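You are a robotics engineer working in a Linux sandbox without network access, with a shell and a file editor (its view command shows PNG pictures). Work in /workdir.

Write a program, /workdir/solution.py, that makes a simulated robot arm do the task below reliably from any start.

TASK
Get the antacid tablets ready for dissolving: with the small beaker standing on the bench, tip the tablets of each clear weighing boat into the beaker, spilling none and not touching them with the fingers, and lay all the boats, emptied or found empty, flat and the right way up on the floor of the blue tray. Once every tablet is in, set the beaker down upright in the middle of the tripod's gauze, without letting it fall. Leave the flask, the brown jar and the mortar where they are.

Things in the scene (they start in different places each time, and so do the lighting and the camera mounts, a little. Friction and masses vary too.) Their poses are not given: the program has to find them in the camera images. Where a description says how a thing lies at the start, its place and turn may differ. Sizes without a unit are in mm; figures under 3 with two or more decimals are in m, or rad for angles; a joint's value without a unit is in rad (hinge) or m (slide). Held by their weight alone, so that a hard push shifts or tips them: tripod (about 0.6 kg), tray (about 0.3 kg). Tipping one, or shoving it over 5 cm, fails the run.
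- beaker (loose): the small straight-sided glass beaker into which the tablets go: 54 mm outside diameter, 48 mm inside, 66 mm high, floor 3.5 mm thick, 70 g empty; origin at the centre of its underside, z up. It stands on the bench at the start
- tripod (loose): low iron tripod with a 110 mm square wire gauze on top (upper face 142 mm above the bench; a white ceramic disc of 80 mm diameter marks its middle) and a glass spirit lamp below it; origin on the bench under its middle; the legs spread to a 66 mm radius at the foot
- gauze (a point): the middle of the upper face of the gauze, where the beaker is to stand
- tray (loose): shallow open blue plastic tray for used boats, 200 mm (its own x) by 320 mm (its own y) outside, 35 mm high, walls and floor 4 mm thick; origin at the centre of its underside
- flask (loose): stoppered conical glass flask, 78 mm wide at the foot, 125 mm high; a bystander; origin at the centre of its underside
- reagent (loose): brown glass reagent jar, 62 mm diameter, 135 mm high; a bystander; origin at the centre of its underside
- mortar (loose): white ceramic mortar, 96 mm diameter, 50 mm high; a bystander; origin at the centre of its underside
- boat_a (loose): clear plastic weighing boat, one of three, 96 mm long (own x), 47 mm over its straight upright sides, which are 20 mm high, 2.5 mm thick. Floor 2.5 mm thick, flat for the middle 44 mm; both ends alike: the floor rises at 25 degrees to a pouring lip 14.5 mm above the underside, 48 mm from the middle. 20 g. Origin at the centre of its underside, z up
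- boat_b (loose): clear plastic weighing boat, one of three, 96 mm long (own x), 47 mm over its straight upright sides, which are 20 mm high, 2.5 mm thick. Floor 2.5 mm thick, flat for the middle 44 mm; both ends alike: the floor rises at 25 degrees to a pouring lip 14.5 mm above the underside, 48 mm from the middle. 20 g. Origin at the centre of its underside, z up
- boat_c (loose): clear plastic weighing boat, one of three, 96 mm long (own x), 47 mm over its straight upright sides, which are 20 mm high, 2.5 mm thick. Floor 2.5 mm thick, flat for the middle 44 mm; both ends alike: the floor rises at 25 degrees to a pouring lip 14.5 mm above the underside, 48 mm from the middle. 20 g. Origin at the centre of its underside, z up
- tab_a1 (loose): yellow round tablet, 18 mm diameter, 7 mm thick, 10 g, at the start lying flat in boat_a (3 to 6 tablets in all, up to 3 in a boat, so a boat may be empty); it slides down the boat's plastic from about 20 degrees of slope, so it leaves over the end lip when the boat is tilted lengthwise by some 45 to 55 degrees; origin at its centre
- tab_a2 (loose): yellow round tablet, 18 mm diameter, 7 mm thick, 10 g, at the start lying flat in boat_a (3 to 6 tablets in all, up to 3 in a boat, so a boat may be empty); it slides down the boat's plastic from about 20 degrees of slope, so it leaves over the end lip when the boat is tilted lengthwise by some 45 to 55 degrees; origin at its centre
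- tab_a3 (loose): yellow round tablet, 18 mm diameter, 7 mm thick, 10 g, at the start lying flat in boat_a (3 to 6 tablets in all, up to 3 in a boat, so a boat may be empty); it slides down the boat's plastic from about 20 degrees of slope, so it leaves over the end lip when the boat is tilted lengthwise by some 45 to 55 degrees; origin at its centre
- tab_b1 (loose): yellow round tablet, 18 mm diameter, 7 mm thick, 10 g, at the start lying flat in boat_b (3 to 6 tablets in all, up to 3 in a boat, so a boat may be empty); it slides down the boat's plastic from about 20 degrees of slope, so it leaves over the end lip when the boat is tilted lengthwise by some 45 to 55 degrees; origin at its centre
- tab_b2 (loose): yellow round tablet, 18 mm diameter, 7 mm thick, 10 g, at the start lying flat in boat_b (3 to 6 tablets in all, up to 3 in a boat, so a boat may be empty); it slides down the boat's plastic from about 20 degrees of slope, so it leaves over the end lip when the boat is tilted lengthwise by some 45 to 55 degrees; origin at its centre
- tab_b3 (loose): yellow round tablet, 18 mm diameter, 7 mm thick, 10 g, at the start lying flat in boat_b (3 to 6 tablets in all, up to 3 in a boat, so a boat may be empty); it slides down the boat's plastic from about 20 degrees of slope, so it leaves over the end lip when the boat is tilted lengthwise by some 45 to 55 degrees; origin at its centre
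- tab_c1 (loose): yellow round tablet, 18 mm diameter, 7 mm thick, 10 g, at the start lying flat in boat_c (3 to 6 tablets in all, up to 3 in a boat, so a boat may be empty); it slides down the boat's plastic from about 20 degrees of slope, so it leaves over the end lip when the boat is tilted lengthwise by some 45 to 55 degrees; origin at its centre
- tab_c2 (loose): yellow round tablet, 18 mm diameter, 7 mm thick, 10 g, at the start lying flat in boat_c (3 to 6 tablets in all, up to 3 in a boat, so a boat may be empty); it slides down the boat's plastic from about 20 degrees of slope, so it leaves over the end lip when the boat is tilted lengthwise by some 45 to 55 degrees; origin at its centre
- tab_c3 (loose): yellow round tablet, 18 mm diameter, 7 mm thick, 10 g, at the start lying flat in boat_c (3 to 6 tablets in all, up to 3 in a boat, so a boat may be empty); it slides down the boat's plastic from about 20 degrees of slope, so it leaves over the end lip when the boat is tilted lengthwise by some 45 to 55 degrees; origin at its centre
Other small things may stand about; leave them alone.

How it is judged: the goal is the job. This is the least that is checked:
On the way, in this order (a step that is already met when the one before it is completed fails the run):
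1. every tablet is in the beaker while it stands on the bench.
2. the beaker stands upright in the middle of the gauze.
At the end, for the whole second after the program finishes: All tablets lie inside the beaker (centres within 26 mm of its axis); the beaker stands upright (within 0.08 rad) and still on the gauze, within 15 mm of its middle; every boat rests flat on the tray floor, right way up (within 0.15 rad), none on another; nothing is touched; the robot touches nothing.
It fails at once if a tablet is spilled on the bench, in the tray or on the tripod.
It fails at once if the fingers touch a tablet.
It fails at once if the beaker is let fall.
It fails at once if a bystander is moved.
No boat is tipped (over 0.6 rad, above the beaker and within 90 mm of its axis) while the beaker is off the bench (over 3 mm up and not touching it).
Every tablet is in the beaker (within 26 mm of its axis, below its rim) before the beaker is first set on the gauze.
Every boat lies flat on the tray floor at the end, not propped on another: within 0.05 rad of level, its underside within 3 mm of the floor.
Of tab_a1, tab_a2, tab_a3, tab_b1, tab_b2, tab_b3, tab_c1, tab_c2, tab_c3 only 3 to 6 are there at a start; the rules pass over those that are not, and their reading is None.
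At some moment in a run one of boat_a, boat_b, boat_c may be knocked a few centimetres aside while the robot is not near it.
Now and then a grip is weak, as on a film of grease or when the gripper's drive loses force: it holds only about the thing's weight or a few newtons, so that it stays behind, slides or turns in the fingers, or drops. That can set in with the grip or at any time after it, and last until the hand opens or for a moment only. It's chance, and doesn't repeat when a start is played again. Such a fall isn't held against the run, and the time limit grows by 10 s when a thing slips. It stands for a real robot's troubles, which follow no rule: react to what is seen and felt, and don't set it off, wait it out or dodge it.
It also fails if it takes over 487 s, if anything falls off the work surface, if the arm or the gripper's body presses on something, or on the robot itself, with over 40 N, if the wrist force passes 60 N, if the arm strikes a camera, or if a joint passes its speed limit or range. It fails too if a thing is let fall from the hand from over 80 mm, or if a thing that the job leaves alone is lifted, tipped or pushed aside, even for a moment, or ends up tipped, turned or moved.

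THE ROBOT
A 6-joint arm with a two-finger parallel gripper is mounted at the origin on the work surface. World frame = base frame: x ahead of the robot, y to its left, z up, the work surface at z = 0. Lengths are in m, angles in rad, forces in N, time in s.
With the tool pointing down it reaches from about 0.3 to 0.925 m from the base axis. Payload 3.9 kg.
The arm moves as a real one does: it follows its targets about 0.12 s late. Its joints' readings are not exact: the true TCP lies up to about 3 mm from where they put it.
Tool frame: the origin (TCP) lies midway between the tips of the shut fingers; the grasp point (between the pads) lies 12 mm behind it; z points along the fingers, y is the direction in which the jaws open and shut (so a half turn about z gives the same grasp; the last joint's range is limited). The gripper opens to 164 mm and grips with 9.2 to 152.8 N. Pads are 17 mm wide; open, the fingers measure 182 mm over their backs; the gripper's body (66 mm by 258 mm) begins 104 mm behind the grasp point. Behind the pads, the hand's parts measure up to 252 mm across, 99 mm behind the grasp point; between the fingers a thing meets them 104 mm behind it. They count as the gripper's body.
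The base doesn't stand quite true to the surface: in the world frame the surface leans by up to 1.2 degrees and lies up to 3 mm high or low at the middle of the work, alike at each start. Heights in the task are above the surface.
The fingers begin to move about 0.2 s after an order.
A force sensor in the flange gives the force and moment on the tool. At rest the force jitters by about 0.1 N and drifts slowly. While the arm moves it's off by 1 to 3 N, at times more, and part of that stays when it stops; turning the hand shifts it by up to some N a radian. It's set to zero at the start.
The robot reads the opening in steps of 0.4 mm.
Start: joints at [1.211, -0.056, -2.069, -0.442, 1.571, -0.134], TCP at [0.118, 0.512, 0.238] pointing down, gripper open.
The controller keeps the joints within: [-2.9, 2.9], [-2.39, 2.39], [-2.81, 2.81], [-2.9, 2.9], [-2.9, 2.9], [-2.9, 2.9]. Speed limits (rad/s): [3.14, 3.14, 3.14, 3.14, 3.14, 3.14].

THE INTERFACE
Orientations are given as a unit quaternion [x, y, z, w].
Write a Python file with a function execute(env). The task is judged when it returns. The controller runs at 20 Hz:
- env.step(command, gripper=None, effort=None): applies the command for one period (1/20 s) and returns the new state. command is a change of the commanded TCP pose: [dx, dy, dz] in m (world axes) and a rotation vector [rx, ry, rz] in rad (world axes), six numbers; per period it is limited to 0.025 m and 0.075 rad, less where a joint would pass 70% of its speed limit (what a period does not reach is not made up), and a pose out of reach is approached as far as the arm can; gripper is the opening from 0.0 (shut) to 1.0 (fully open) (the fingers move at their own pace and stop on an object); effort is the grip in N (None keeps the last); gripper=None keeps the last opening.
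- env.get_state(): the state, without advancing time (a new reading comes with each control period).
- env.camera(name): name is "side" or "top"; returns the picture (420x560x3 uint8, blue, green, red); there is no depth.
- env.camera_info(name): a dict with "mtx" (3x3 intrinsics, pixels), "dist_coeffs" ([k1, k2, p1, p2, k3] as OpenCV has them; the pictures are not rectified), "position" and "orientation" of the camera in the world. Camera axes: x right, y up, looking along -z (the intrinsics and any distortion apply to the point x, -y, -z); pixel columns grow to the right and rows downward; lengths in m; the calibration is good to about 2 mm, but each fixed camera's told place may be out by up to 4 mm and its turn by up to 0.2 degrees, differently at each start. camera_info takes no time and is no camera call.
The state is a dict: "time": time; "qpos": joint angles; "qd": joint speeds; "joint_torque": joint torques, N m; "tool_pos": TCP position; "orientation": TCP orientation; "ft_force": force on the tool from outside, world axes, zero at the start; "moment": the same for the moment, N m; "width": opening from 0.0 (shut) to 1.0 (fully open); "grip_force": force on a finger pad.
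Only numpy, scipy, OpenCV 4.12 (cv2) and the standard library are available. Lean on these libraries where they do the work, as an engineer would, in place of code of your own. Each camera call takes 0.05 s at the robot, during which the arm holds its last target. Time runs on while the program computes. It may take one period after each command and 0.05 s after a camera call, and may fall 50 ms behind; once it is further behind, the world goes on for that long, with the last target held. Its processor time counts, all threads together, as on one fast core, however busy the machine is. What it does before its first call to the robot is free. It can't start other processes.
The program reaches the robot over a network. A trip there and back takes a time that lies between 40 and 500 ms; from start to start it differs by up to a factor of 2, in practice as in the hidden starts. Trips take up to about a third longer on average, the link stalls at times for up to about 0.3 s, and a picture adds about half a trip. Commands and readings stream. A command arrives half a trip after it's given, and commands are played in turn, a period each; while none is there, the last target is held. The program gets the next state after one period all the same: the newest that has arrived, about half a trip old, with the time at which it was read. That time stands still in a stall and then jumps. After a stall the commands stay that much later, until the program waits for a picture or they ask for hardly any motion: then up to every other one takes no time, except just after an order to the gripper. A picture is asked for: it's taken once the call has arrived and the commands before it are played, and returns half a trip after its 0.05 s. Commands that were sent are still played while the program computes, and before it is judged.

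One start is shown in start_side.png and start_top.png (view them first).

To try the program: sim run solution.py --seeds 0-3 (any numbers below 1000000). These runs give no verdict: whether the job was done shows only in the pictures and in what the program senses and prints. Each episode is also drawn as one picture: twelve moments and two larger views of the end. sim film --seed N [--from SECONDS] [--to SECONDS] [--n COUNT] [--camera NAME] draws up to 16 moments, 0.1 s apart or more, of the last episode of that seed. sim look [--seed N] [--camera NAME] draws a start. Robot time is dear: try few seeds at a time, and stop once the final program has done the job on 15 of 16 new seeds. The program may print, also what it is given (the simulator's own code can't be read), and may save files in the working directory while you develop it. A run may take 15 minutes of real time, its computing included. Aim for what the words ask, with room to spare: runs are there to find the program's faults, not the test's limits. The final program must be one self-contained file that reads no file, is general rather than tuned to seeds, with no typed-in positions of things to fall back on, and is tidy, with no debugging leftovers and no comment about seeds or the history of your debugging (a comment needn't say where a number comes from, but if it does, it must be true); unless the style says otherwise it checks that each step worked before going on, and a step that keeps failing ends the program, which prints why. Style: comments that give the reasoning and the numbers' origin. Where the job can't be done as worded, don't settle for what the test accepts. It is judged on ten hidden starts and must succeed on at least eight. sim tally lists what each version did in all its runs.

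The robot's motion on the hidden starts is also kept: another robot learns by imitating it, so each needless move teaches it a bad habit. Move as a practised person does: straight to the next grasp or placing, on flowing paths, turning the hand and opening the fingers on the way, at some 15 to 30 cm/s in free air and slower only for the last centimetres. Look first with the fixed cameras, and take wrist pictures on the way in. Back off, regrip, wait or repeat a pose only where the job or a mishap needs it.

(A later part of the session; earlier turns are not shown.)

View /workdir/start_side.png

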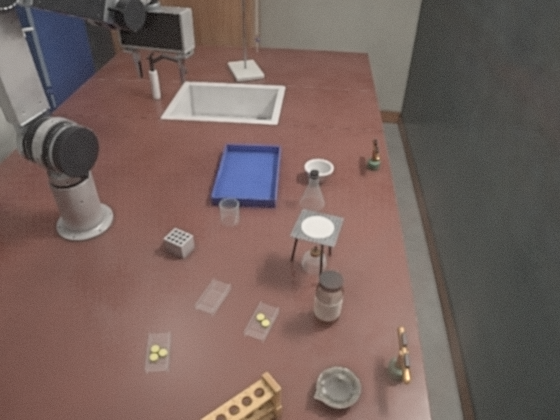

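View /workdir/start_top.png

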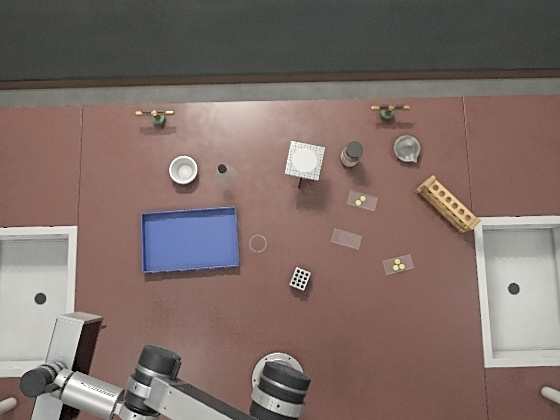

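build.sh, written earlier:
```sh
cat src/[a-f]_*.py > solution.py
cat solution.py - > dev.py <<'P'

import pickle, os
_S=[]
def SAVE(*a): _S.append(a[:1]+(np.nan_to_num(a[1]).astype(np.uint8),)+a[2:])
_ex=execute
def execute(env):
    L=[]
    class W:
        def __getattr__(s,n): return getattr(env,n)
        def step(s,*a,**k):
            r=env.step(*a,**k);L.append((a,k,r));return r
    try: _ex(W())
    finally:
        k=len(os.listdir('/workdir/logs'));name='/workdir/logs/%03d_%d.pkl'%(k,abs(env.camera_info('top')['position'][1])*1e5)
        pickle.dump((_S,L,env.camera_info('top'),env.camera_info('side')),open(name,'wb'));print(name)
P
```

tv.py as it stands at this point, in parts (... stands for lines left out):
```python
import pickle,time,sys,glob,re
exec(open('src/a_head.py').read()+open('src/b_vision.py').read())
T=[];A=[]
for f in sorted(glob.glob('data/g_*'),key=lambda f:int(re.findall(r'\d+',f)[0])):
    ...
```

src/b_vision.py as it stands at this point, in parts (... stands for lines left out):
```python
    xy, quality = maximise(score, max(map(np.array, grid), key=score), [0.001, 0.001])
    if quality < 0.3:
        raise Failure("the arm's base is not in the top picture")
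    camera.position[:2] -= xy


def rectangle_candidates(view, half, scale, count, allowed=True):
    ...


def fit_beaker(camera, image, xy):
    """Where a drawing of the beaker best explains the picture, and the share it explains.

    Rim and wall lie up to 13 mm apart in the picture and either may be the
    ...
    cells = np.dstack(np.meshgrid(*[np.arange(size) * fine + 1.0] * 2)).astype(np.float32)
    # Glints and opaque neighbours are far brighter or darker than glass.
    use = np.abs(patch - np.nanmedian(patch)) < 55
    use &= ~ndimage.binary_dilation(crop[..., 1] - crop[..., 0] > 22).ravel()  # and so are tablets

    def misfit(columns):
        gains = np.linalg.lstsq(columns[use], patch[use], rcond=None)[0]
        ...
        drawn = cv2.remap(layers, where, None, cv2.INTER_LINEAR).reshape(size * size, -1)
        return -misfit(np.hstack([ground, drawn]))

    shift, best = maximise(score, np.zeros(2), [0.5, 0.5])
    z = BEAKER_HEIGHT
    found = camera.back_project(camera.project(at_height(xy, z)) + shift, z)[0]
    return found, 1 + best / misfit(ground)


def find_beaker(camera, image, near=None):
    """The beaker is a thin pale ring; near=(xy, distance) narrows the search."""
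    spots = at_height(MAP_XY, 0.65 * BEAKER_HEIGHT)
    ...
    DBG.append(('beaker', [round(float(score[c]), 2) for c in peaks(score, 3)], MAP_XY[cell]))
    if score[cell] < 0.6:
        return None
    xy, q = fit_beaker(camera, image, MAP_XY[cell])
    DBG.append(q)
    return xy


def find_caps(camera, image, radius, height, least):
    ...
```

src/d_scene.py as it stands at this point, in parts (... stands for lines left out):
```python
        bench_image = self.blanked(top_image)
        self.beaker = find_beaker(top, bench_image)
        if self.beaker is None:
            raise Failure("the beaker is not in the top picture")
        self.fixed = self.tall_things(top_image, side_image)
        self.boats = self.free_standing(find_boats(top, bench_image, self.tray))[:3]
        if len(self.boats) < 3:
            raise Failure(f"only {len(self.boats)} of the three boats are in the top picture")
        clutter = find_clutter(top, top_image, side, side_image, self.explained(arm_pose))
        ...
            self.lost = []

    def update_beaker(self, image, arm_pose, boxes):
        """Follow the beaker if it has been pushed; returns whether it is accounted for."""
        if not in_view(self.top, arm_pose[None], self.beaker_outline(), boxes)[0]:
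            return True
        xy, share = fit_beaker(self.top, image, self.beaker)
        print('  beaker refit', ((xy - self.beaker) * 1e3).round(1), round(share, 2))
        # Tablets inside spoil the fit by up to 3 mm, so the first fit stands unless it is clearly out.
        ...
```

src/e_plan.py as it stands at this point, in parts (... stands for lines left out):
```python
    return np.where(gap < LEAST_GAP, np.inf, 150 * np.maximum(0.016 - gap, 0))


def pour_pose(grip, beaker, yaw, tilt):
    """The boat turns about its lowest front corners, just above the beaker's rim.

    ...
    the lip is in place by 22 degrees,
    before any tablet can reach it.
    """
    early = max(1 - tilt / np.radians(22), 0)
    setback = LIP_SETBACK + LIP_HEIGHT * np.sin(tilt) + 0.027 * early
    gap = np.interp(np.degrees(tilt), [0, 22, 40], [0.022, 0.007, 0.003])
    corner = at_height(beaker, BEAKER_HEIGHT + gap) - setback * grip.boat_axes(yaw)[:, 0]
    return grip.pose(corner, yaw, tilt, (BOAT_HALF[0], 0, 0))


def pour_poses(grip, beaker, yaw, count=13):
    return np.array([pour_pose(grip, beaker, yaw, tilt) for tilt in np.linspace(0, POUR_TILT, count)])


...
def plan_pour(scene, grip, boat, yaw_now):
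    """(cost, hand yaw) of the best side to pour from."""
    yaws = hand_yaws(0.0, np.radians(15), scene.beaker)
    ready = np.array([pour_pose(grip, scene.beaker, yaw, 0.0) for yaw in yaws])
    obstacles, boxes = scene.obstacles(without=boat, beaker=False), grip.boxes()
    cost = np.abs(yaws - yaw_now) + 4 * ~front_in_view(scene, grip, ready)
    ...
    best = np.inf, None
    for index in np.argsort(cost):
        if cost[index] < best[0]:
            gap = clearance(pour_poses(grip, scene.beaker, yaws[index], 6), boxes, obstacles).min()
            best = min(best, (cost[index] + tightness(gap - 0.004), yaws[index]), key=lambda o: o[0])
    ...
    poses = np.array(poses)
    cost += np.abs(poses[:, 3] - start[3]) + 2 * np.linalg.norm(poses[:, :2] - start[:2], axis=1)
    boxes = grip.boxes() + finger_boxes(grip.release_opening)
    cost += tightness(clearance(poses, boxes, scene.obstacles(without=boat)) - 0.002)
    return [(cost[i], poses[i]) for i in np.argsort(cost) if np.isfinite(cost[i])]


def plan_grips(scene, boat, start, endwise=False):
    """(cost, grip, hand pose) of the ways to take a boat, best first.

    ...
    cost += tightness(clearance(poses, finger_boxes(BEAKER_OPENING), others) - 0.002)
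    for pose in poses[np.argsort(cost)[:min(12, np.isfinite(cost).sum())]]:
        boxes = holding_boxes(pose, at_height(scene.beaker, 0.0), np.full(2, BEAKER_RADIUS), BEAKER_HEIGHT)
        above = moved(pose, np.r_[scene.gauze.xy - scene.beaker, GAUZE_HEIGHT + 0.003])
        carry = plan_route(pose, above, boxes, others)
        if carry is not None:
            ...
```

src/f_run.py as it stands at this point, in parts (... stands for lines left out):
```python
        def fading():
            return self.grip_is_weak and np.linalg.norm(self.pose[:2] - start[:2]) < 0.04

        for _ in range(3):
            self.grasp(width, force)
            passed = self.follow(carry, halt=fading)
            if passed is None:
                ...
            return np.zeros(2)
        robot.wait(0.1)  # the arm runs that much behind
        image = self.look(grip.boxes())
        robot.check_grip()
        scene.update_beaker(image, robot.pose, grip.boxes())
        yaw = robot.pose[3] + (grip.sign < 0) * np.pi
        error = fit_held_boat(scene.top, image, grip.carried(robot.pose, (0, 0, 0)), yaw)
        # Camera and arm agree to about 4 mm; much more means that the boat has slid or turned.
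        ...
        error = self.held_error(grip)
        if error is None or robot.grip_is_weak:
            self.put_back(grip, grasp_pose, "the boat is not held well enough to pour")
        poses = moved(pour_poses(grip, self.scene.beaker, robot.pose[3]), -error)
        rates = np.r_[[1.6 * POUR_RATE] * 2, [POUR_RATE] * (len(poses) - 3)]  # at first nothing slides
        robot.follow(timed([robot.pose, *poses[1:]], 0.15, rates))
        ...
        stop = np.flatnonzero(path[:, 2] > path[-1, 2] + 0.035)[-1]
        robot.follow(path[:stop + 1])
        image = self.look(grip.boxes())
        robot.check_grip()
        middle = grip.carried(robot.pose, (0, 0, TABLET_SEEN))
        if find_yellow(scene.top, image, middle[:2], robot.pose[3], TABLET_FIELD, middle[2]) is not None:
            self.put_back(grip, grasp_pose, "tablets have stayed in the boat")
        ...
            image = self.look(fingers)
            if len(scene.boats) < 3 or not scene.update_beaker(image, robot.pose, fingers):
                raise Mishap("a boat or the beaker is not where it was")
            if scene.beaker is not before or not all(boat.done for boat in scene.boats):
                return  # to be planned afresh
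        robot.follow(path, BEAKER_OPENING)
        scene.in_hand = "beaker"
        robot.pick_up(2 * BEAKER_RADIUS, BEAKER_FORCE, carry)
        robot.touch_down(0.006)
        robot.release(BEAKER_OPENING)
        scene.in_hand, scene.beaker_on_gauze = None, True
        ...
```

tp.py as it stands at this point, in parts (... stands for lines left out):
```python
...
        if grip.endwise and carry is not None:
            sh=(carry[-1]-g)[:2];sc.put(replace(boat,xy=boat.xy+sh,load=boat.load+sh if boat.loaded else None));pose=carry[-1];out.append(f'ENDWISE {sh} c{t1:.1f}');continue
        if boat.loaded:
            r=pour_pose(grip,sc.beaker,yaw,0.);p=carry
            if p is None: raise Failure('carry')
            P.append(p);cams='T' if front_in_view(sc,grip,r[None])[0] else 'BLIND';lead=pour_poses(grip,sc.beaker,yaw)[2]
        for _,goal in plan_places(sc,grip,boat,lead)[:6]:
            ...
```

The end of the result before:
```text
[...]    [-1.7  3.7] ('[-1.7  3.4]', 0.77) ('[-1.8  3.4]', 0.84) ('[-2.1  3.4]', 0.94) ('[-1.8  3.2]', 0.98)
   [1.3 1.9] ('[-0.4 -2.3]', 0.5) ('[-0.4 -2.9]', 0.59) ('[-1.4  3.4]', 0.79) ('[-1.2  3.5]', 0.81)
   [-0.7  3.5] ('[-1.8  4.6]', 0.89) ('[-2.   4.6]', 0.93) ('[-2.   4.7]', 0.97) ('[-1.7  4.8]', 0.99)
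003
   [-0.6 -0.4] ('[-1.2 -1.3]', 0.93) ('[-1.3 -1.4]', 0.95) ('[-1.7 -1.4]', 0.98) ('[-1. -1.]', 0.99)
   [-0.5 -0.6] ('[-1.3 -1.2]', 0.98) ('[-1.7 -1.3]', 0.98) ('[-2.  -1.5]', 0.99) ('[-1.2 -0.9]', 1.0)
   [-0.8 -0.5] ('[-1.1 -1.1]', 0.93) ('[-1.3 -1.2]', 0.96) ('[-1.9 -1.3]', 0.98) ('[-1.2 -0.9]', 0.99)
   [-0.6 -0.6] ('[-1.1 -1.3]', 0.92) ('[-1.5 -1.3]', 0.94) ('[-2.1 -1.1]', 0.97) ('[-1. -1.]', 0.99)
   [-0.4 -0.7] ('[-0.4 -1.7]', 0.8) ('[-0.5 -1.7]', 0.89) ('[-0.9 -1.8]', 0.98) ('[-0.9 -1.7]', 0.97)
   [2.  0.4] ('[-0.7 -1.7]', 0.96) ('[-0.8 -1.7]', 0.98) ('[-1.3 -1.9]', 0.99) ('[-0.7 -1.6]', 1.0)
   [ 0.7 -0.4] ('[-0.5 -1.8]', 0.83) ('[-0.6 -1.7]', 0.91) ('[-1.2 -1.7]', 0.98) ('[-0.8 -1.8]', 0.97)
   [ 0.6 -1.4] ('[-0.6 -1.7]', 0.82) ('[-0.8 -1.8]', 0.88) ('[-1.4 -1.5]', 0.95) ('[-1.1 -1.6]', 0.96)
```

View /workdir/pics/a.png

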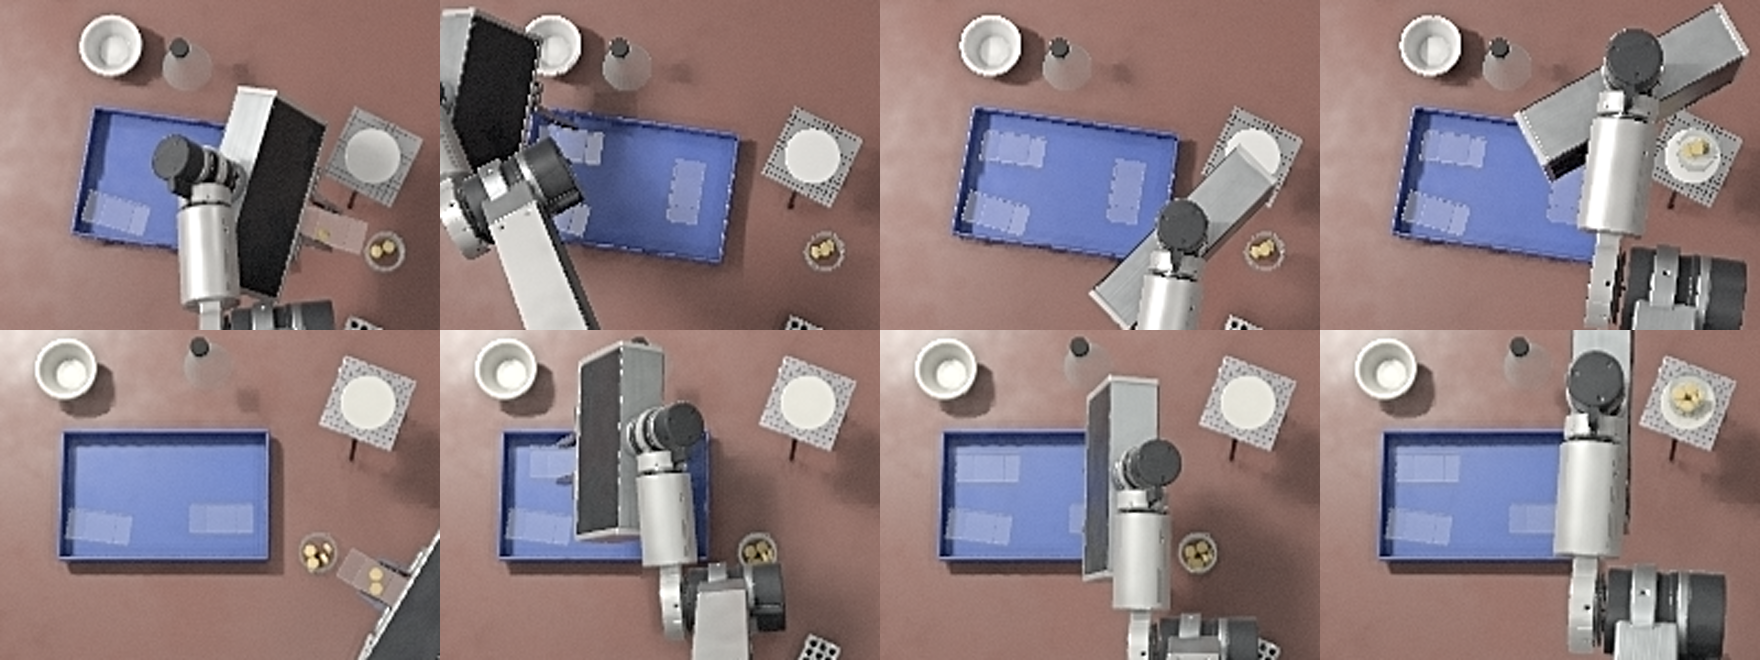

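```bash
cd /workdir; python3 - <<'E'
s=open('src/b_vision.py').read()
s=s.replace("    camera.position[:2] -= xy\n","    # So aligned, held boats were still seen 2 mm further out than the arm had them.\n    camera.position[:2] -= xy + [0.002, 0]\n")
s=s.replace("def find_beaker(",'''def track_beaker(camera, image, xy):
    """The place and quality of the beaker's outer outline, which tablets inside don't disturb."""
    normals = circle(36)
    z = np.where(normals @ (xy - camera.position[:2]) > 0, 1.0, 0.45) * BEAKER_HEIGHT
    pale = paleness(image, 2.0)

    def score(middle):
        edge = at_height(middle + (BEAKER_RADIUS + 0.001) * normals, z)
        return np.nan_to_num(np.tanh(edge_contrast(camera, pale, edge, normals) / 12), nan=0.5).mean()

    return maximise(score, max(xy + np.vstack([[0, 0], 0.004 * circle(6)]), key=score), [0.001, 0.001])


def find_beaker(''')
s=s.replace('''    xy, q = fit_beaker(camera, image, MAP_XY[cell])
    DBG.append(q)
    return xy
''','''    return MAP_XY[cell]
''').replace('''    found = camera.back_project(camera.project(at_height(xy, z)) + shift, z)[0]
    return found, 1 + best / misfit(ground)
''','''    return camera.back_project(camera.project(at_height(xy, z)) + shift, z)[0]
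''').replace("shift, best = maximise(score, np.zeros(2)","shift, _ = maximise(score, np.zeros(2)").replace("Where a drawing of the beaker best explains the picture, and the share it explains.","The place near xy at which a drawing of the empty beaker best explains the picture.")
s=s.replace("    use &= ~ndimage.binary_dilation(crop[..., 1] - crop[..., 0] > 22).ravel()  # and so are tablets\n","")
open('src/b_vision.py','w').write(s)
s=open('src/d_scene.py').read()
s=s.replace('''is not in the top picture")
        self.fixed = self.tall''','''is not in the top picture")
        self.beaker = fit_beaker(top, bench_image, self.beaker)
        self.outline_offset = track_beaker(top, bench_image, self.beaker)[0] - self.beaker
        self.fixed = self.tall''')
a=s.index("        xy, share = fit_beaker")
s=s[:a]+'''        xy, quality = track_beaker(self.top, image, self.beaker + self.outline_offset)
        print('  beaker refit', ((xy - self.outline_offset - self.beaker) * 1e3).round(1), round(float(quality), 2))
        if quality < 0.6:
            xy = find_beaker(self.top, image, near=(self.beaker, 0.3))
            if xy is None:
                return False
            xy, _ = track_beaker(self.top, image, xy)
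        self.beaker = xy - self.outline_offset
        return True
'''
s=s.replace("Follow the beaker if it has been pushed;","Follow the beaker, which falling tablets nudge by a few mm;")
open('src/d_scene.py','w').write(s)
s=open('src/e_plan.py').read()
s=s.replace("def pour_pose(grip, beaker, yaw, tilt):","def pour_pose(scene, grip, yaw, tilt):").replace("def pour_poses(grip, beaker, yaw","def pour_poses(scene, grip, yaw").replace("pour_pose(grip, beaker, yaw, tilt) for","pour_pose(scene, grip, yaw, tilt) for").replace("(grip, scene.beaker, yaw","(scene, grip, yaw")
a=s.index("    early = max(1 - tilt");b=s.index("    return grip.pose(corner")
s=s[:a]+'''    ahead = grip.boat_axes(yaw)[:2, 0]
    slant = (scene.beaker - scene.top.position[:2]) @ ahead / scene.top.position[2]
    waiting = BEAKER_RADIUS + 0.012 + max(0.1 * slant, 0.035 * slant)  # 0.1 above foot, 0.035 above rim
    lip = np.interp(np.degrees(tilt), [0, 22], [waiting, LIP_SETBACK])
    gap = np.interp(np.degrees(tilt), [0, 22, 40], [0.02, 0.007, 0.003])
    corner = at_height(scene.beaker - (lip + LIP_HEIGHT * np.sin(tilt)) * ahead, BEAKER_HEIGHT + gap)
'''+s[b:]
s=s.replace('''    cost += tightness(clearance(poses, boxes, scene.obstacles(without=boat)) - 0.002)
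''','''    cost += tightness(clearance(poses, boxes, scene.obstacles(without=boat)) - 0.002)
    for other in scene.boats:  # it may be knocked a little while the arm hides it
        if other.done:
            cost += 30 * (0.035 - clearance(poses, boxes, other.points(0.008), 0.035))
''')
s=s.replace("GAUZE_HEIGHT + 0.003]","GAUZE_HEIGHT + 0.002]")
open('src/e_plan.py','w').write(s)
s=open('src/f_run.py').read()
s=s.replace("pour_poses(grip, self.scene.beaker, robot.pose[3])","pour_poses(self.scene, grip, robot.pose[3])").replace("touch_down(0.006)","touch_down(0.0055)").replace("for _ in range(3):\n            self.grasp","for _ in range(5):\n            self.grasp")
s=s.replace("if scene.beaker is not before or","if np.linalg.norm(scene.beaker - before) > 0.001 or")
s=s.replace("        robot.check_grip()\n        middle = grip.carried(robot.pose, (0, 0, TABLET","        robot.check_grip()\n        scene.update_beaker(image, robot.pose, grip.boxes())\n        middle = grip.carried(robot.pose, (0, 0, TABLET")
open('src/f_run.py','w').write(s)
s=open('tp.py').read().replace("(grip,sc.beaker,yaw","(sc,grip,yaw");open('tp.py','w').write(s)
E
cat > r.sh <<'E'
sim run dev.py --seeds $1 | tee -a runs.txt | grep -v "refit \[ *[0-9.]* *-\?[0-9. ]*\] (array(\[ *-\?[0-4]\.[0-9 ]*, *-\?[0-4]\.[0-9 ]*\]), \(1.0\|0.9\)" | grep -v "printed:\|w=47.0 F=14.0\|drawn, pict" | sed 's/(forces smoothed.*limit)//; s/loaded=//; s/open 0.072 end False//'
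E
python3 ts.py >/dev/null; OMP_NUM_THREADS=1 OPENBLAS_NUM_THREADS=1 timeout 600 python3 -u tp.py > tp.out; grep -E "FAIL|END|BLIND" tp.out; sh build.sh; sh r.sh 1; sh r.sh 5-7; sh r.sh 12
```

```text
00 [l35 s2 g20 T  y1.4>1.6>1.4 z0.14 T6.2 c0.5+0.1 dq0.05] [l0 s0 g20    y-0.2>-0.2>-0.1 z0.16 T7.0 c0.4+0.2 dq0.03] [l35 s-2 g20 T  y1.0>1.6>1.4 z0.13 T7.6 c0.7+0.1 dq0.05] FAIL there is no clear wa[]
01 [l12 s-4 g20 T  y-0.9>-0.5>0.1 z0.11 T6.0 c0.5+0.1 dq0.06] [l35 s-0 g20 T  y-1.3>-1.3>-1.4 z0.12 T6.8 c0.7+0.2 dq0.07] [l35 s-0 g20 T  y-2.3>-2.4>-1.4 z0.12 T7.3 c0.6+0.2 dq0.06] FAIL there is no clear wa[]
02 [l43 s5 g9 T  y-0.7>-1.3>-1.7 z0.16 T7.5 c0.8+0.2 dq0.08] [l35 s4 g20 T  y0.1>0.8>-0.1 z0.22 T6.7 c0.7+0.3 dq0.08] [l35 s-4 g20 T  y1.3>1.3>1.4 z0.10 T6.8 c0.8+0.2 dq0.08] FAIL there is no clear wa[]
03 [l35 s-0 g20 T  y1.8>1.8>1.6 z0.15 T5.7 c0.5+0.1 dq0.07] [l35 s-5 g20 T  y1.0>1.0>1.6 z0.14 T6.0 c0.6+0.1 dq0.04] [l35 s-3 g20 T  y0.2>1.0>1.6 z0.16 T6.8 c0.7+0.2 dq0.05] FAIL there is no clear wa[]
04 [l35 s5 g20 T  y0.2>1.0>1.4 z0.12 T6.8 c0.6+0.1 dq0.08] [l24 s2 g20 T  y2.0>2.1>3.0 z0.13 T7.1 c0.6+0.1 dq0.08] [l35 s4 g20 T  y1.1>1.6>1.4 z0.11 T7.5 c0.7+0.1 dq0.04] FAIL there is no clear wa[]
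05 [l35 s-0 g20 T  y-1.0>-2.1>-1.6 z0.14 T7.5 c0.6+0.1 dq0.07] [l24 s0 g20 T  y-1.7>-1.8>-1.6 z0.14 T6.2 c0.6+0.1 dq0.07] [l0 s0 g20    y-2.5>-2.5>-1.6 z0.06 T6.8 c0.4+0.1 dq0.04] FAIL there is no clear wa[]
06 [l35 s0 g18 T  y0.3>0.8>-0.0 z0.11 T7.0 c0.6+0.1 dq0.08] [l35 s-0 g20 T  y0.4>0.8>-0.0 z0.12 T6.7 c0.8+0.2 dq0.08] [l24 s-4 g7 T  y-0.2>-1.0>-0.0 z0.10 T7.4 c0.9+0.1 dq0.08] FAIL there is no clear wa[]
07 [l24 s-4 g20 T  y2.1>2.1>1.5 z0.15 T6.3 c0.5+0.1 dq0.07] [l35 s-2 g19 T  y0.8>0.8>-0.1 z0.12 T6.7 c0.6+0.2 dq0.06] [l24 s0 g20 T  y-1.2>-1.3>-1.7 z0.13 T7.0 c0.8+0.1 dq0.05] FAIL there is no clear wa[]
08 [l35 s-0 g20 T  y-0.4>-1.3>-1.5 z0.11 T6.3 c0.5+0.1 dq0.04] [l35 s-4 g20 T  y-2.0>-2.1>-1.5 z0.14 T6.7 c0.6+0.1 dq0.04] [l35 s-3 g20 T  y-2.3>-1.6>-1.5 z0.11 T7.8 c0.6+0.1 dq0.05] FAIL there is no clear wa[]
09 [l35 s0 g20 T  y2.0>1.8>1.7 z0.14 T7.3 c0.5+0.1 dq0.08] [l35 s-4 g20 T  y1.3>1.3>1.7 z0.11 T7.3 c0.8+0.1 dq0.04] [l35 s-0 g20 T  y0.6>1.0>1.7 z0.11 T8.0 c0.7+0.2 dq0.05] FAIL there is no clear wa[]
10 [l35 s-0 g20 T  y1.7>1.6>1.5 z0.16 T6.5 c0.5+0.2 dq0.06] [l35 s-2 g20 T  y0.1>0.8>-0.1 z0.14 T6.8 c0.6+0.1 dq0.08] [l35 s-5 g20 T  y1.2>1.0>1.5 z0.14 T7.3 c0.5+0.1 dq0.08] FAIL there is no clear wa[]
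11 [l35 s0 g20 T  y1.1>1.0>-0.1 z0.22 T6.5 c0.5+0.2 dq0.08] [l35 s-0 g20 T  y-0.7>-0.8>-0.1 z0.15 T7.9 c0.6+0.3 dq0.08] [l35 s-2 g20 T  y0.9>0.8>-0.1 z0.23 T7.8 c0.7+0.2 dq0.08] FAIL there is no clear wa[]
12 [l12 s-2 g14 T  y0.8>-0.8>-0.1 z0.10 T6.3 c0.9+0.1 dq0.08] [l24 s-3 g20 T  y-0.2>-0.8>-0.1 z0.16 T7.0 c0.8+0.1 dq0.08] [l24 s-2 g20 T  y-0.9>-0.8>-0.1 z0.23 T8.0 c0.7+0.1 dq0.08] FAIL there is no clear wa[]
13 [l24 s-0 g20 T  y0.3>-0.5>-0.1 z0.16 T6.9 c0.6+0.1 dq0.08] [l35 s0 g20 T  y-0.2>-0.5>-0.1 z0.23 T7.4 c0.8+0.1 dq0.08] [l35 s2 g20 T  y-1.4>-1.3>-1.6 z0.10 T8.2 c0.8+0.1 dq0.08] FAIL there is no clear wa[]
14 [l12 s-0 g15 T  y0.1>0.5>0.1 z0.13 T6.8 c0.4+0.1 dq0.07] [l35 s2 g20 T  y-1.1>-1.0>-1.5 z0.14 T7.0 c0.5+0.1 dq0.05] [l0 s0 g20    y-1.1>-1.1>-1.5 z0.16 T7.9 c0.4+0.2 dq0.05] FAIL there is no clear wa[]
100 [l24 s0 g20    y2.5>2.5>3.0 z0.09 T5.9 c0.2+0.2 dq0.08] [l24 s2 g19 T  y0.2>-0.3>-0.1 z0.10 T7.2 c0.7+0.1 dq0.08] [l35 s0 g20 T  y-0.4>-0.5>-0.1 z0.23 T8.4 c1.1+0.2 dq0.07] FAIL there is no clear wa[]
101 [l24 s2 g20 T  y0.7>0.8>0.0 z0.10 T6.8 c0.5+0.1 dq0.07] [l35 s-2 g20 T  y1.1>1.0>1.6 z0.14 T6.7 c0.6+0.1 dq0.06] [l35 s2 g20 T  y0.7>1.0>1.6 z0.13 T7.6 c0.6+0.2 dq0.04] FAIL there is no clear wa[]
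102 [l35 s-5 g20 T  y-0.6>-1.6>-1.6 z0.15 T7.9 c0.5+0.1 dq0.06] [l35 s-0 g20 T  y-2.3>-2.4>-1.6 z0.16 T7.5 c0.8+0.2 dq0.06] [l35 s-0 g20 T  y-0.1>0.8>1.5 z0.23 T8.2 c0.8+0.3 dq0.08] FAIL there is no clear wa[]
103 [l12 s-0 g19 T  y0.7>1.0>0.1 z0.10 T6.1 c0.4+0.1 dq0.08] [l12 s0 g20    y0.5>0.5>1.7 z0.16 T6.5 c0.4+0.2 dq0.04] [l0 s0 g20    y0.5>0.5>0.1 z0.09 T7.3 c0.4+0.1 dq0.03] FAIL there is no clear wa[]
104 [l24 s-4 g20 T  y-0.2>-0.5>-0.1 z0.10 T7.1 c0.4+0.1 dq0.08] [l35 s4 g20 T  y-0.4>-1.3>-1.7 z0.14 T7.5 c0.6+0.1 dq0.08] [l35 s-0 g20 T  y-3.0>-2.4>-1.7 z0.14 T8.3 c0.6+0.1 dq0.03] FAIL there is no clear wa[]
105 [l35 s2 g20 T  y1.4>1.3>1.6 z0.15 T6.2 c0.5+0.1 dq0.05] [l35 s5 g20 T  y0.1>1.3>1.6 z0.15 T6.3 c0.7+0.1 dq0.06] [l0 s0 g20    y-0.5>-0.5>-1.6 z0.16 T8.2 c0.4+0.2 dq0.05] FAIL there is no clear wa[]
106 [l24 s-0 g20 T  y-0.1>1.3>1.6 z0.15 T5.5 c0.5+0.1 dq0.04] [l35 s-5 g20 T  y1.1>1.0>1.6 z0.11 T5.8 c0.6+0.1 dq0.04] [l24 s2 g20 T  y1.9>1.8>1.6 z0.13 T7.2 c0.8+0.1 dq0.07] FAIL there is no clear wa[]
107 [l43 s2 g20 T  y-0.4>-0.5>0.1 z0.23 T8.1 c0.4+0.2 dq0.07] [l24 s-12 g12 T  y-0.5>-1.0>-1.5 z0.15 T7.4 c0.3+0.1 dq0.08] [l35 s-4 g20 T  y-1.6>-1.6>-1.5 z0.22 T7.6 c0.6+0.3 dq0.04] FAIL there is no clear wa[]
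108 [l35 s-5 g20 T  y-0.9>-2.1>-1.6 z0.16 T7.2 c0.5+0.1 dq0.06] [l35 s2 g20 T  y-2.6>-2.1>-1.6 z0.14 T6.8 c0.6+0.1 dq0.06] [l0 s0 g20    y-2.9>-2.9>-1.6 z0.13 T8.6 c0.4+0.7 dq0.05] FAIL there is no clear wa[]
109 [l35 s0 g20 T  y-0.5>-0.5>-0.1 z0.13 T7.2 c0.6+0.1 dq0.08] [l35 s2 g20 T  y1.2>1.0>1.5 z0.13 T5.4 c0.6+0.1 dq0.08] [l35 s2 g20 T  y-1.0>-1.0>-1.6 z0.13 T7.0 c0.6+0.1 dq0.08] FAIL there is no clear wa[]
110 [l35 s0 g20 T  y2.1>1.6>1.6 z0.11 T6.8 c0.6+0.2 dq0.07] [l35 s5 g20 T  y1.6>1.6>1.6 z0.12 T6.7 c1.1+0.1 dq0.06] [l24 s-2 g20 T  y1.8>1.8>1.6 z0.14 T7.2 c0.6+0.1 dq0.06] FAIL there is no clear wa[]
111 [l35 s-2 g20 T  y1.5>1.3>1.6 z0.12 T5.8 c0.5+0.1 dq0.05] [l24 s-4 g20 T  y1.6>1.6>1.6 z0.21 T7.1 c1.0+0.1 dq0.07] [l35 s-2 g20 T  y-0.3>-1.0>-1.5 z0.22 T8.2 c0.7+0.1 dq0.06] FAIL there is no clear wa[]
112 [l0 s0 g20    y0.6>0.6>-0.1 z0.16 T6.2 c0.3+0.1 dq0.05] [l35 s0 g20 T  y-1.2>-1.3>-1.7 z0.15 T6.8 c0.6+0.1 dq0.04] [l35 s-2 g20 T  y-1.6>-1.6>-1.7 z0.16 T8.8 c0.7+0.1 dq0.08] FAIL there is no clear wa[]
113 [l35 s2 g20 T  y2.0>2.1>1.6 z0.15 T5.8 c0.4+0.1 dq0.07] [l43 s-0 g20 T  y1.8>1.8>1.6 z0.15 T6.7 c0.6+0.1 dq0.08] [l12 s0 g20    y1.9>1.9>1.6 z0.16 T7.3 c0.3+0.2 dq0.06] FAIL there is no clear wa[]
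114 [l35 s-4 g20 T  y1.1>1.0>1.6 z0.13 T6.4 c0.5+0.1 dq0.06] [l35 s1 g20 T  y-0.6>-1.3>-1.5 z0.13 T6.5 c0.5+0.1 dq0.08] [l35 s3 g20 T  y-0.8>-1.3>-1.5 z0.11 T6.5 c0.4+0.1 dq0.07] FAIL there is no clear wa[]
115 [l35 s3 g20 T  y0.9>0.8>0.1 z0.13 T6.7 c0.4+0.1 dq0.06] [l35 s2 g20 T  y-1.3>-1.3>-1.4 z0.15 T5.5 c0.5+0.1 dq0.08] [l35 s-2 g20 T  y-0.4>-1.0>-1.4 z0.11 T5.8 c0.7+0.1 dq0.06] FAIL there is no clear wa[]
116 [l35 s-0 g20 T  y-0.5>-1.3>-1.4 z0.16 T7.5 c0.4+0.1 dq0.04] [l35 s0 g20 T  y-2.9>-1.8>-1.4 z0.11 T6.1 c0.5+0.1 dq0.04] [l35 s2 g20 T  y-1.0>-1.6>-1.4 z0.11 T7.2 c0.6+0.1 dq0.07] FAIL there is no clear wa[]
117 [l24 s-4 g20 T  y1.4>1.6>1.5 z0.16 T7.2 c0.6+0.1 dq0.05] [l35 s-5 g20 T  y0.8>-0.8>-0.0 z0.23 T7.5 c0.8+0.1 dq0.08] [l35 s0 g17 T  y0.8>1.6>1.5 z0.23 T8.1 c0.9+0.1 dq0.06] FAIL there is no clear wa[]
118 [l35 s-0 g20 T  y0.4>1.6>1.5 z0.15 T6.3 c0.4+0.1 dq0.04] [l35 s0 g20 T  y1.1>1.6>1.5 z0.16 T7.2 c0.8+0.1 dq0.04] [l0 s0 g20    y1.7>1.7>1.5 z0.09 T7.5 c0.5+0.3 dq0.04] FAIL there is no clear wa[]
119 [l12 s5 g20 T  y0.9>1.0>1.5 z0.15 T5.8 c0.4+0.1 dq0.04] [l24 s-0 g20 T  y-0.1>-0.8>-0.1 z0.13 T6.0 c0.5+0.1 dq0.05] [l35 s-1 g20 T  y-1.0>-1.0>-1.7 z0.10 T6.7 c0.6+0.1 dq0.07] FAIL there is no clear wa[]
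120 [l35 s4 g20 T  y-0.6>-0.8>0.1 z0.13 T7.0 c0.5+0.1 dq0.04] [l0 s0 g20    y0.7>0.7>0.1 z0.16 T5.7 c0.3+0.2 dq0.05] [l24 s2 g20 T  y0.3>0.8>0.1 z0.10 T5.9 c0.6+0.1 dq0.06] FAIL there is no clear wa[]
121 [l35 s-0 g15 T  y1.4>1.6>1.6 z0.13 T6.7 c0.5+0.1 dq0.07] [l35 s4 g20 T  y-1.0>-1.0>-1.5 z0.14 T7.3 c0.5+0.1 dq0.05] [l35 s-2 g17 T  y-1.5>-1.6>-1.5 z0.14 T7.0 c0.6+0.1 dq0.05] FAIL there is no clear wa[]
122 [l12 s0 g20    y0.2>0.2>-0.1 z0.16 T6.2 c0.2+0.1 dq0.04] [l35 s-0 g20 T  y-0.0>-1.3>-1.6 z0.11 T6.5 c0.5+0.1 dq0.08] [l35 s-4 g20 T  y-0.0>-1.0>-1.6 z0.12 T7.7 c0.6+0.1 dq0.08] FAIL there is no clear wa[]
123 [l43 s0 g13 T  y1.7>1.6>1.5 z0.16 T6.2 c0.4+0.1 dq0.06] [l0 s0 g20    y-0.7>-0.7>-0.1 z0.16 T5.9 c0.3+0.1 dq0.06] [l43 s-0 g20 T  y-0.9>-1.6>1.5 z0.12 T8.1 c0.6+0.2 dq0.05] FAIL there is no clear wa[]
124 [l35 s2 g20 T  y1.2>1.6>1.7 z0.14 T7.2 c0.5+0.1 dq0.04] [l35 s-0 g20 T  y1.5>1.6>1.7 z0.11 T6.8 c0.5+0.1 dq0.05] [l35 s-3 g20 T  y-0.8>-0.8>-1.5 z0.16 T8.1 c0.6+0.2 dq0.06] FAIL there is no clear wa[]
125 [l35 s-0 g20 T  y0.9>1.0>1.5 z0.24 T7.3 c0.5+0.3 dq0.08] [l35 s-5 g20 T  y-0.1>-0.3>-0.1 z0.23 T7.9 c0.6+0.3 dq0.06] [l35 s2 g20 T  y-0.1>-0.3>1.5 z0.24 T8.5 c0.9+0.2 dq0.07] FAIL there is no clear wa[]
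126 [l35 s-4 g16 T  y1.2>1.3>1.7 z0.13 T6.4 c0.4+0.1 dq0.04] [l35 s2 g20 T  y0.1>0.8>0.2 z0.15 T6.7 c0.4+0.2 dq0.08] [l50 s-24 g7 T  y-1.1>-1.0>-1.4 z0.13 T6.7 c0.3+0.1 dq0.08] FAIL there is no clear wa[]
127 [l43 s2 g20 T  y-0.1>-0.8>0.1 z0.16 T7.0 c0.4+0.2 dq0.05] [l35 s-0 g20 T  y1.0>1.0>0.1 z0.12 T7.4 c0.6+0.1 dq0.07] [l35 s4 g20 T  y1.5>1.6>1.7 z0.14 T7.5 c0.6+0.1 dq0.06] FAIL there is no clear wa[]
128 [l35 s-0 g20 T  y1.0>1.0>1.6 z0.14 T5.5 c0.4+0.1 dq0.06] [l24 s5 g20 T  y0.5>0.5>-0.0 z0.13 T6.5 c0.5+0.1 dq0.05] [l35 s2 g20 T  y-0.3>-0.3>-1.6 z0.10 T7.4 c0.6+0.1 dq0.08] FAIL there is no clear wa[]
129 [l35 s2 g15 T  y1.4>1.6>1.7 z0.13 T5.5 c0.3+0.1 dq0.05] [l0 s0 g20    y-0.8>-0.8>0.1 z0.09 T6.0 c0.2+0.1 dq0.04] [l35 s4 g20 T  y-1.2>-1.0>-1.4 z0.10 T7.2 c0.4+0.1 dq0.08] FAIL there is no clear wa[]
seed 1: ran (56.65 s, 0.6 s of it while the program computed)
  peaks : {'wrist_N': 13.19, 'joint_speed': 0.49}
    t=1.4 boat [ 0.443 -0.09 ] True lean 12 shift -0.004  yaw -0.86 pour -0.52
      look at 0.05 m side
      side check [-0.2  0.3]
      beaker refit [-0.1 -0. ] 1.0
      held fit [ 1.1 -0.8] 1.0 0.5
      beaker refit [0. 0.] 1.0
      left ('yel', -29, -25)
    t=18.4 boat [ 0.466 -0.336] True lean 35 shift -0.000  yaw -1.33 pour -1.31
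      look at 0.05 m top
      beaker refit [ 0.4 -0.3] 0.98
      held fit [-0.5  0.1] 1.0 0.75
      beaker refit [-1.2  2.8] 1.0
      left ('yel', -52, -44)
    t=36.3 boat [ 0.348 -0.328] True lean 35 shift -0.000  yaw -2.27 pour -2.36
      look at 0.10 m side
      side check [-2.7  6. ]
      beaker refit [ 0.2 -0.1] 0.99
      held fit [1.8 2.3] 1.0 0.9
      beaker refit [-0.1  0.8] 1.0
      left ('yel', -52, -44)
    Stopped: there is no clear way to take the beaker to the gauze.
    /workdir/logs/006_1129.pkl
1 run
seed 5: ran (50.07 s, 0.63 s of it while the program computed)
  peaks : {'wrist_N': 3.04, 'joint_speed': 0.46}
    t=1.1 boat [ 0.54  -0.271] True lean 35 shift -0.000  yaw -0.99 pour -2.09
      look at 0.08 m top
    9 s: the grip is weak; taking hold again
      beaker refit [ 0.6 -0. ] 0.94
      held fit [ 0.1 -2.6] 1.0 0.7
      left ('yel', -48, -42)
    t=21.2 boat [ 0.403 -0.268] True lean 24 shift 0.000  yaw -1.72 pour -1.83
      look at 0.12 m top
      held fit [-1. -2.] 1.0 0.9
      beaker refit [-0.2  1.1] 0.98
      left ('yel', -29, -24)
    t=37.7 boat [ 0.453 -0.426] False lean 0 shift 0.000  yaw -2.51 pour 0.00
      look at 0.19 m top
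    Stopped: there is no clear way to take the beaker to the gauze.
    /workdir/logs/007_59.pkl
seed 6: ran (81.92 s, 2.49 s of it while the program computed)
  peaks : {'wrist_N': 4.78, 'joint_speed': 0.5}
    t=1.4 boat [ 0.498 -0.167] True lean 35 shift 0.000  yaw 0.31 pour 0.79
      look at 0.07 m side
      side check [0.3 0.8]
      beaker refit [-0.4  0.1] 1.0
      held fit [1.8 2. ] 1.0 0.9
      beaker refit [ 0.7 -0.4] 0.97
      left ('yel', -23, -19)
    t=19.4 boat [ 0.448 -0.269] True lean 35 shift -0.000  yaw 0.36 pour 0.79
      look at 0.07 m side
      side check [-0.  0.]
       refit [0.51 0.31] None
      beaker refit [-0.6  0.3] 1.0
      held fit [1.6 1. ] 1.0 0.9
      beaker refit [ 0.7 -0.2] 0.97
      left ('yel', -20, -18)
    t=37.4 boat [ 0.63  -0.268] True lean 12 shift -0.004 open 0.121 end True yaw 1.37 pour 1.37
      look at 0.08 m top
      grasp t=45.4 w=96.6 F=14.0
    47 s: the boat had to be moved into the open first; looking again
      beaker refit [-0.6  0.2] 0.99
    t=50.1 boat [ 0.561 -0.279] True lean 0 shift -0.004 open 0.121 end True yaw 1.37 pour 1.37
      grasp t=53.0 w=96.6 F=14.0
    55 s: the boat had to be moved into the open first; looking again
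      beaker refit [0. 0.] 0.99
    t=57.5 boat [ 0.519 -0.28 ] True lean 0 shift -0.004 open 0.121 end True yaw 1.37 pour 1.37
      grasp t=60.4 w=96.6 F=14.0
    62 s: the boat had to be moved into the open first; looking again
      beaker refit [0. 0.] 0.99
    t=65.0 boat [ 0.519 -0.321] True lean 0 shift -0.004 open 0.121 end True yaw 1.37 pour 1.37
      grasp t=67.9 w=96.6 F=14.0
    68 s: the grip is weak; taking hold again
      grasp t=70.8 w=96.6 F=14.0
    72 s: the boat had to be moved into the open first; looking again
      beaker refit [0. 0.] 0.99
    t=75.3 boat [ 0.477 -0.322] True lean 0 shift -0.004 open 0.121 end True yaw 1.37 pour 1.37
      grasp t=78.6 w=96.6 F=14.0
    Stopped: steps keep going wrong; last of all, the boat had to be moved into the open first.
    /workdir/logs/009_2585.pkl
seed 7: ran (53.1 s, 0.75 s of it while the program computed)
  peaks : {'wrist_N': 3.42, 'joint_speed': 0.5}
    t=0.9 boat [ 0.411 -0.172] True lean 24 shift -0.004  yaw 2.11 pour 2.09
      look at 0.05 m side
      side check [ 0.3 -0.1]
      beaker refit [0.1 0. ] 0.97
      held fit [-1.3  1.1] 1.0 0.95
      beaker refit [-1.   0.5] 0.97
      left ('yel', -56, -49)
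    t=17.3 boat [ 0.636 -0.303] True lean 35 shift -0.002  yaw 0.84 pour 0.79
      look at 0.09 m side
      side check [0.  0.6]
      beaker refit [ 0.2 -0.1] 0.96
      held fit [0.6 0.5] 1.0 0.9
      beaker refit [1.2 1.1] 0.98
      left ('yel', -57, -47)
    t=34.0 boat [ 0.375 -0.37 ] True lean 24 shift 0.000  yaw -1.22 pour -1.31
      look at 0.05 m side
      side check [ 0.8 -1.3]
       refit [0.59 0.36] None
      beaker refit [ 0.1 -0.1] 0.98
      held fit [-0.3 -0.6] 1.0 0.85
      beaker refit [-0.2 -0.8] 0.97
      left ('yel', -48, -37)
    Stopped: there is no clear way to take the beaker to the gauze.
    /workdir/logs/008_1911.pkl
3 run
seed 12: ran (55.68 s, 0.87 s of it while the program computed)
  peaks : {'wrist_N': 3.87, 'joint_speed': 0.52}
    t=1.1 boat [ 0.459 -0.124] True lean 12 shift -0.002  yaw 0.78 pour -0.79
      look at 0.05 m side
      side check [-0.8  0.4]
      beaker refit [0.2 0.1] 0.93
      held fit [ 0.7 -1.8] 1.0 1.0
      beaker refit [ 0.9 -0.1] 0.91
      left ('yel', -43, -38)
    t=17.7 boat [ 0.471 -0.232] True lean 24 shift -0.003  yaw -0.17 pour -0.79
      look at 0.07 m side
      side check [ 0.1 -0.2]
      beaker refit [0. 0.] 0.92
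      held fit [ 0.8 -2.1] 1.0 1.0
       refit [0.38 0.22] None
      beaker refit [0.1 0. ] 0.91
      left ('yel', -40, -36)
    t=35.5 boat [ 0.37  -0.399] True lean 24 shift -0.002  yaw -0.92 pour -0.79
      look at 0.05 m side
      side check [ 0.7 -1.6]
      beaker refit [0.1 0. ] 0.91
      held fit [ 1.6 -1.9] 1.0 1.0
      beaker refit [ 0.8 -1.3] 0.91
      left ('yel', -43, -39)
    Stopped: there is no clear way to take the beaker to the gauze.
    /workdir/logs/010_213.pkl
1 run
```

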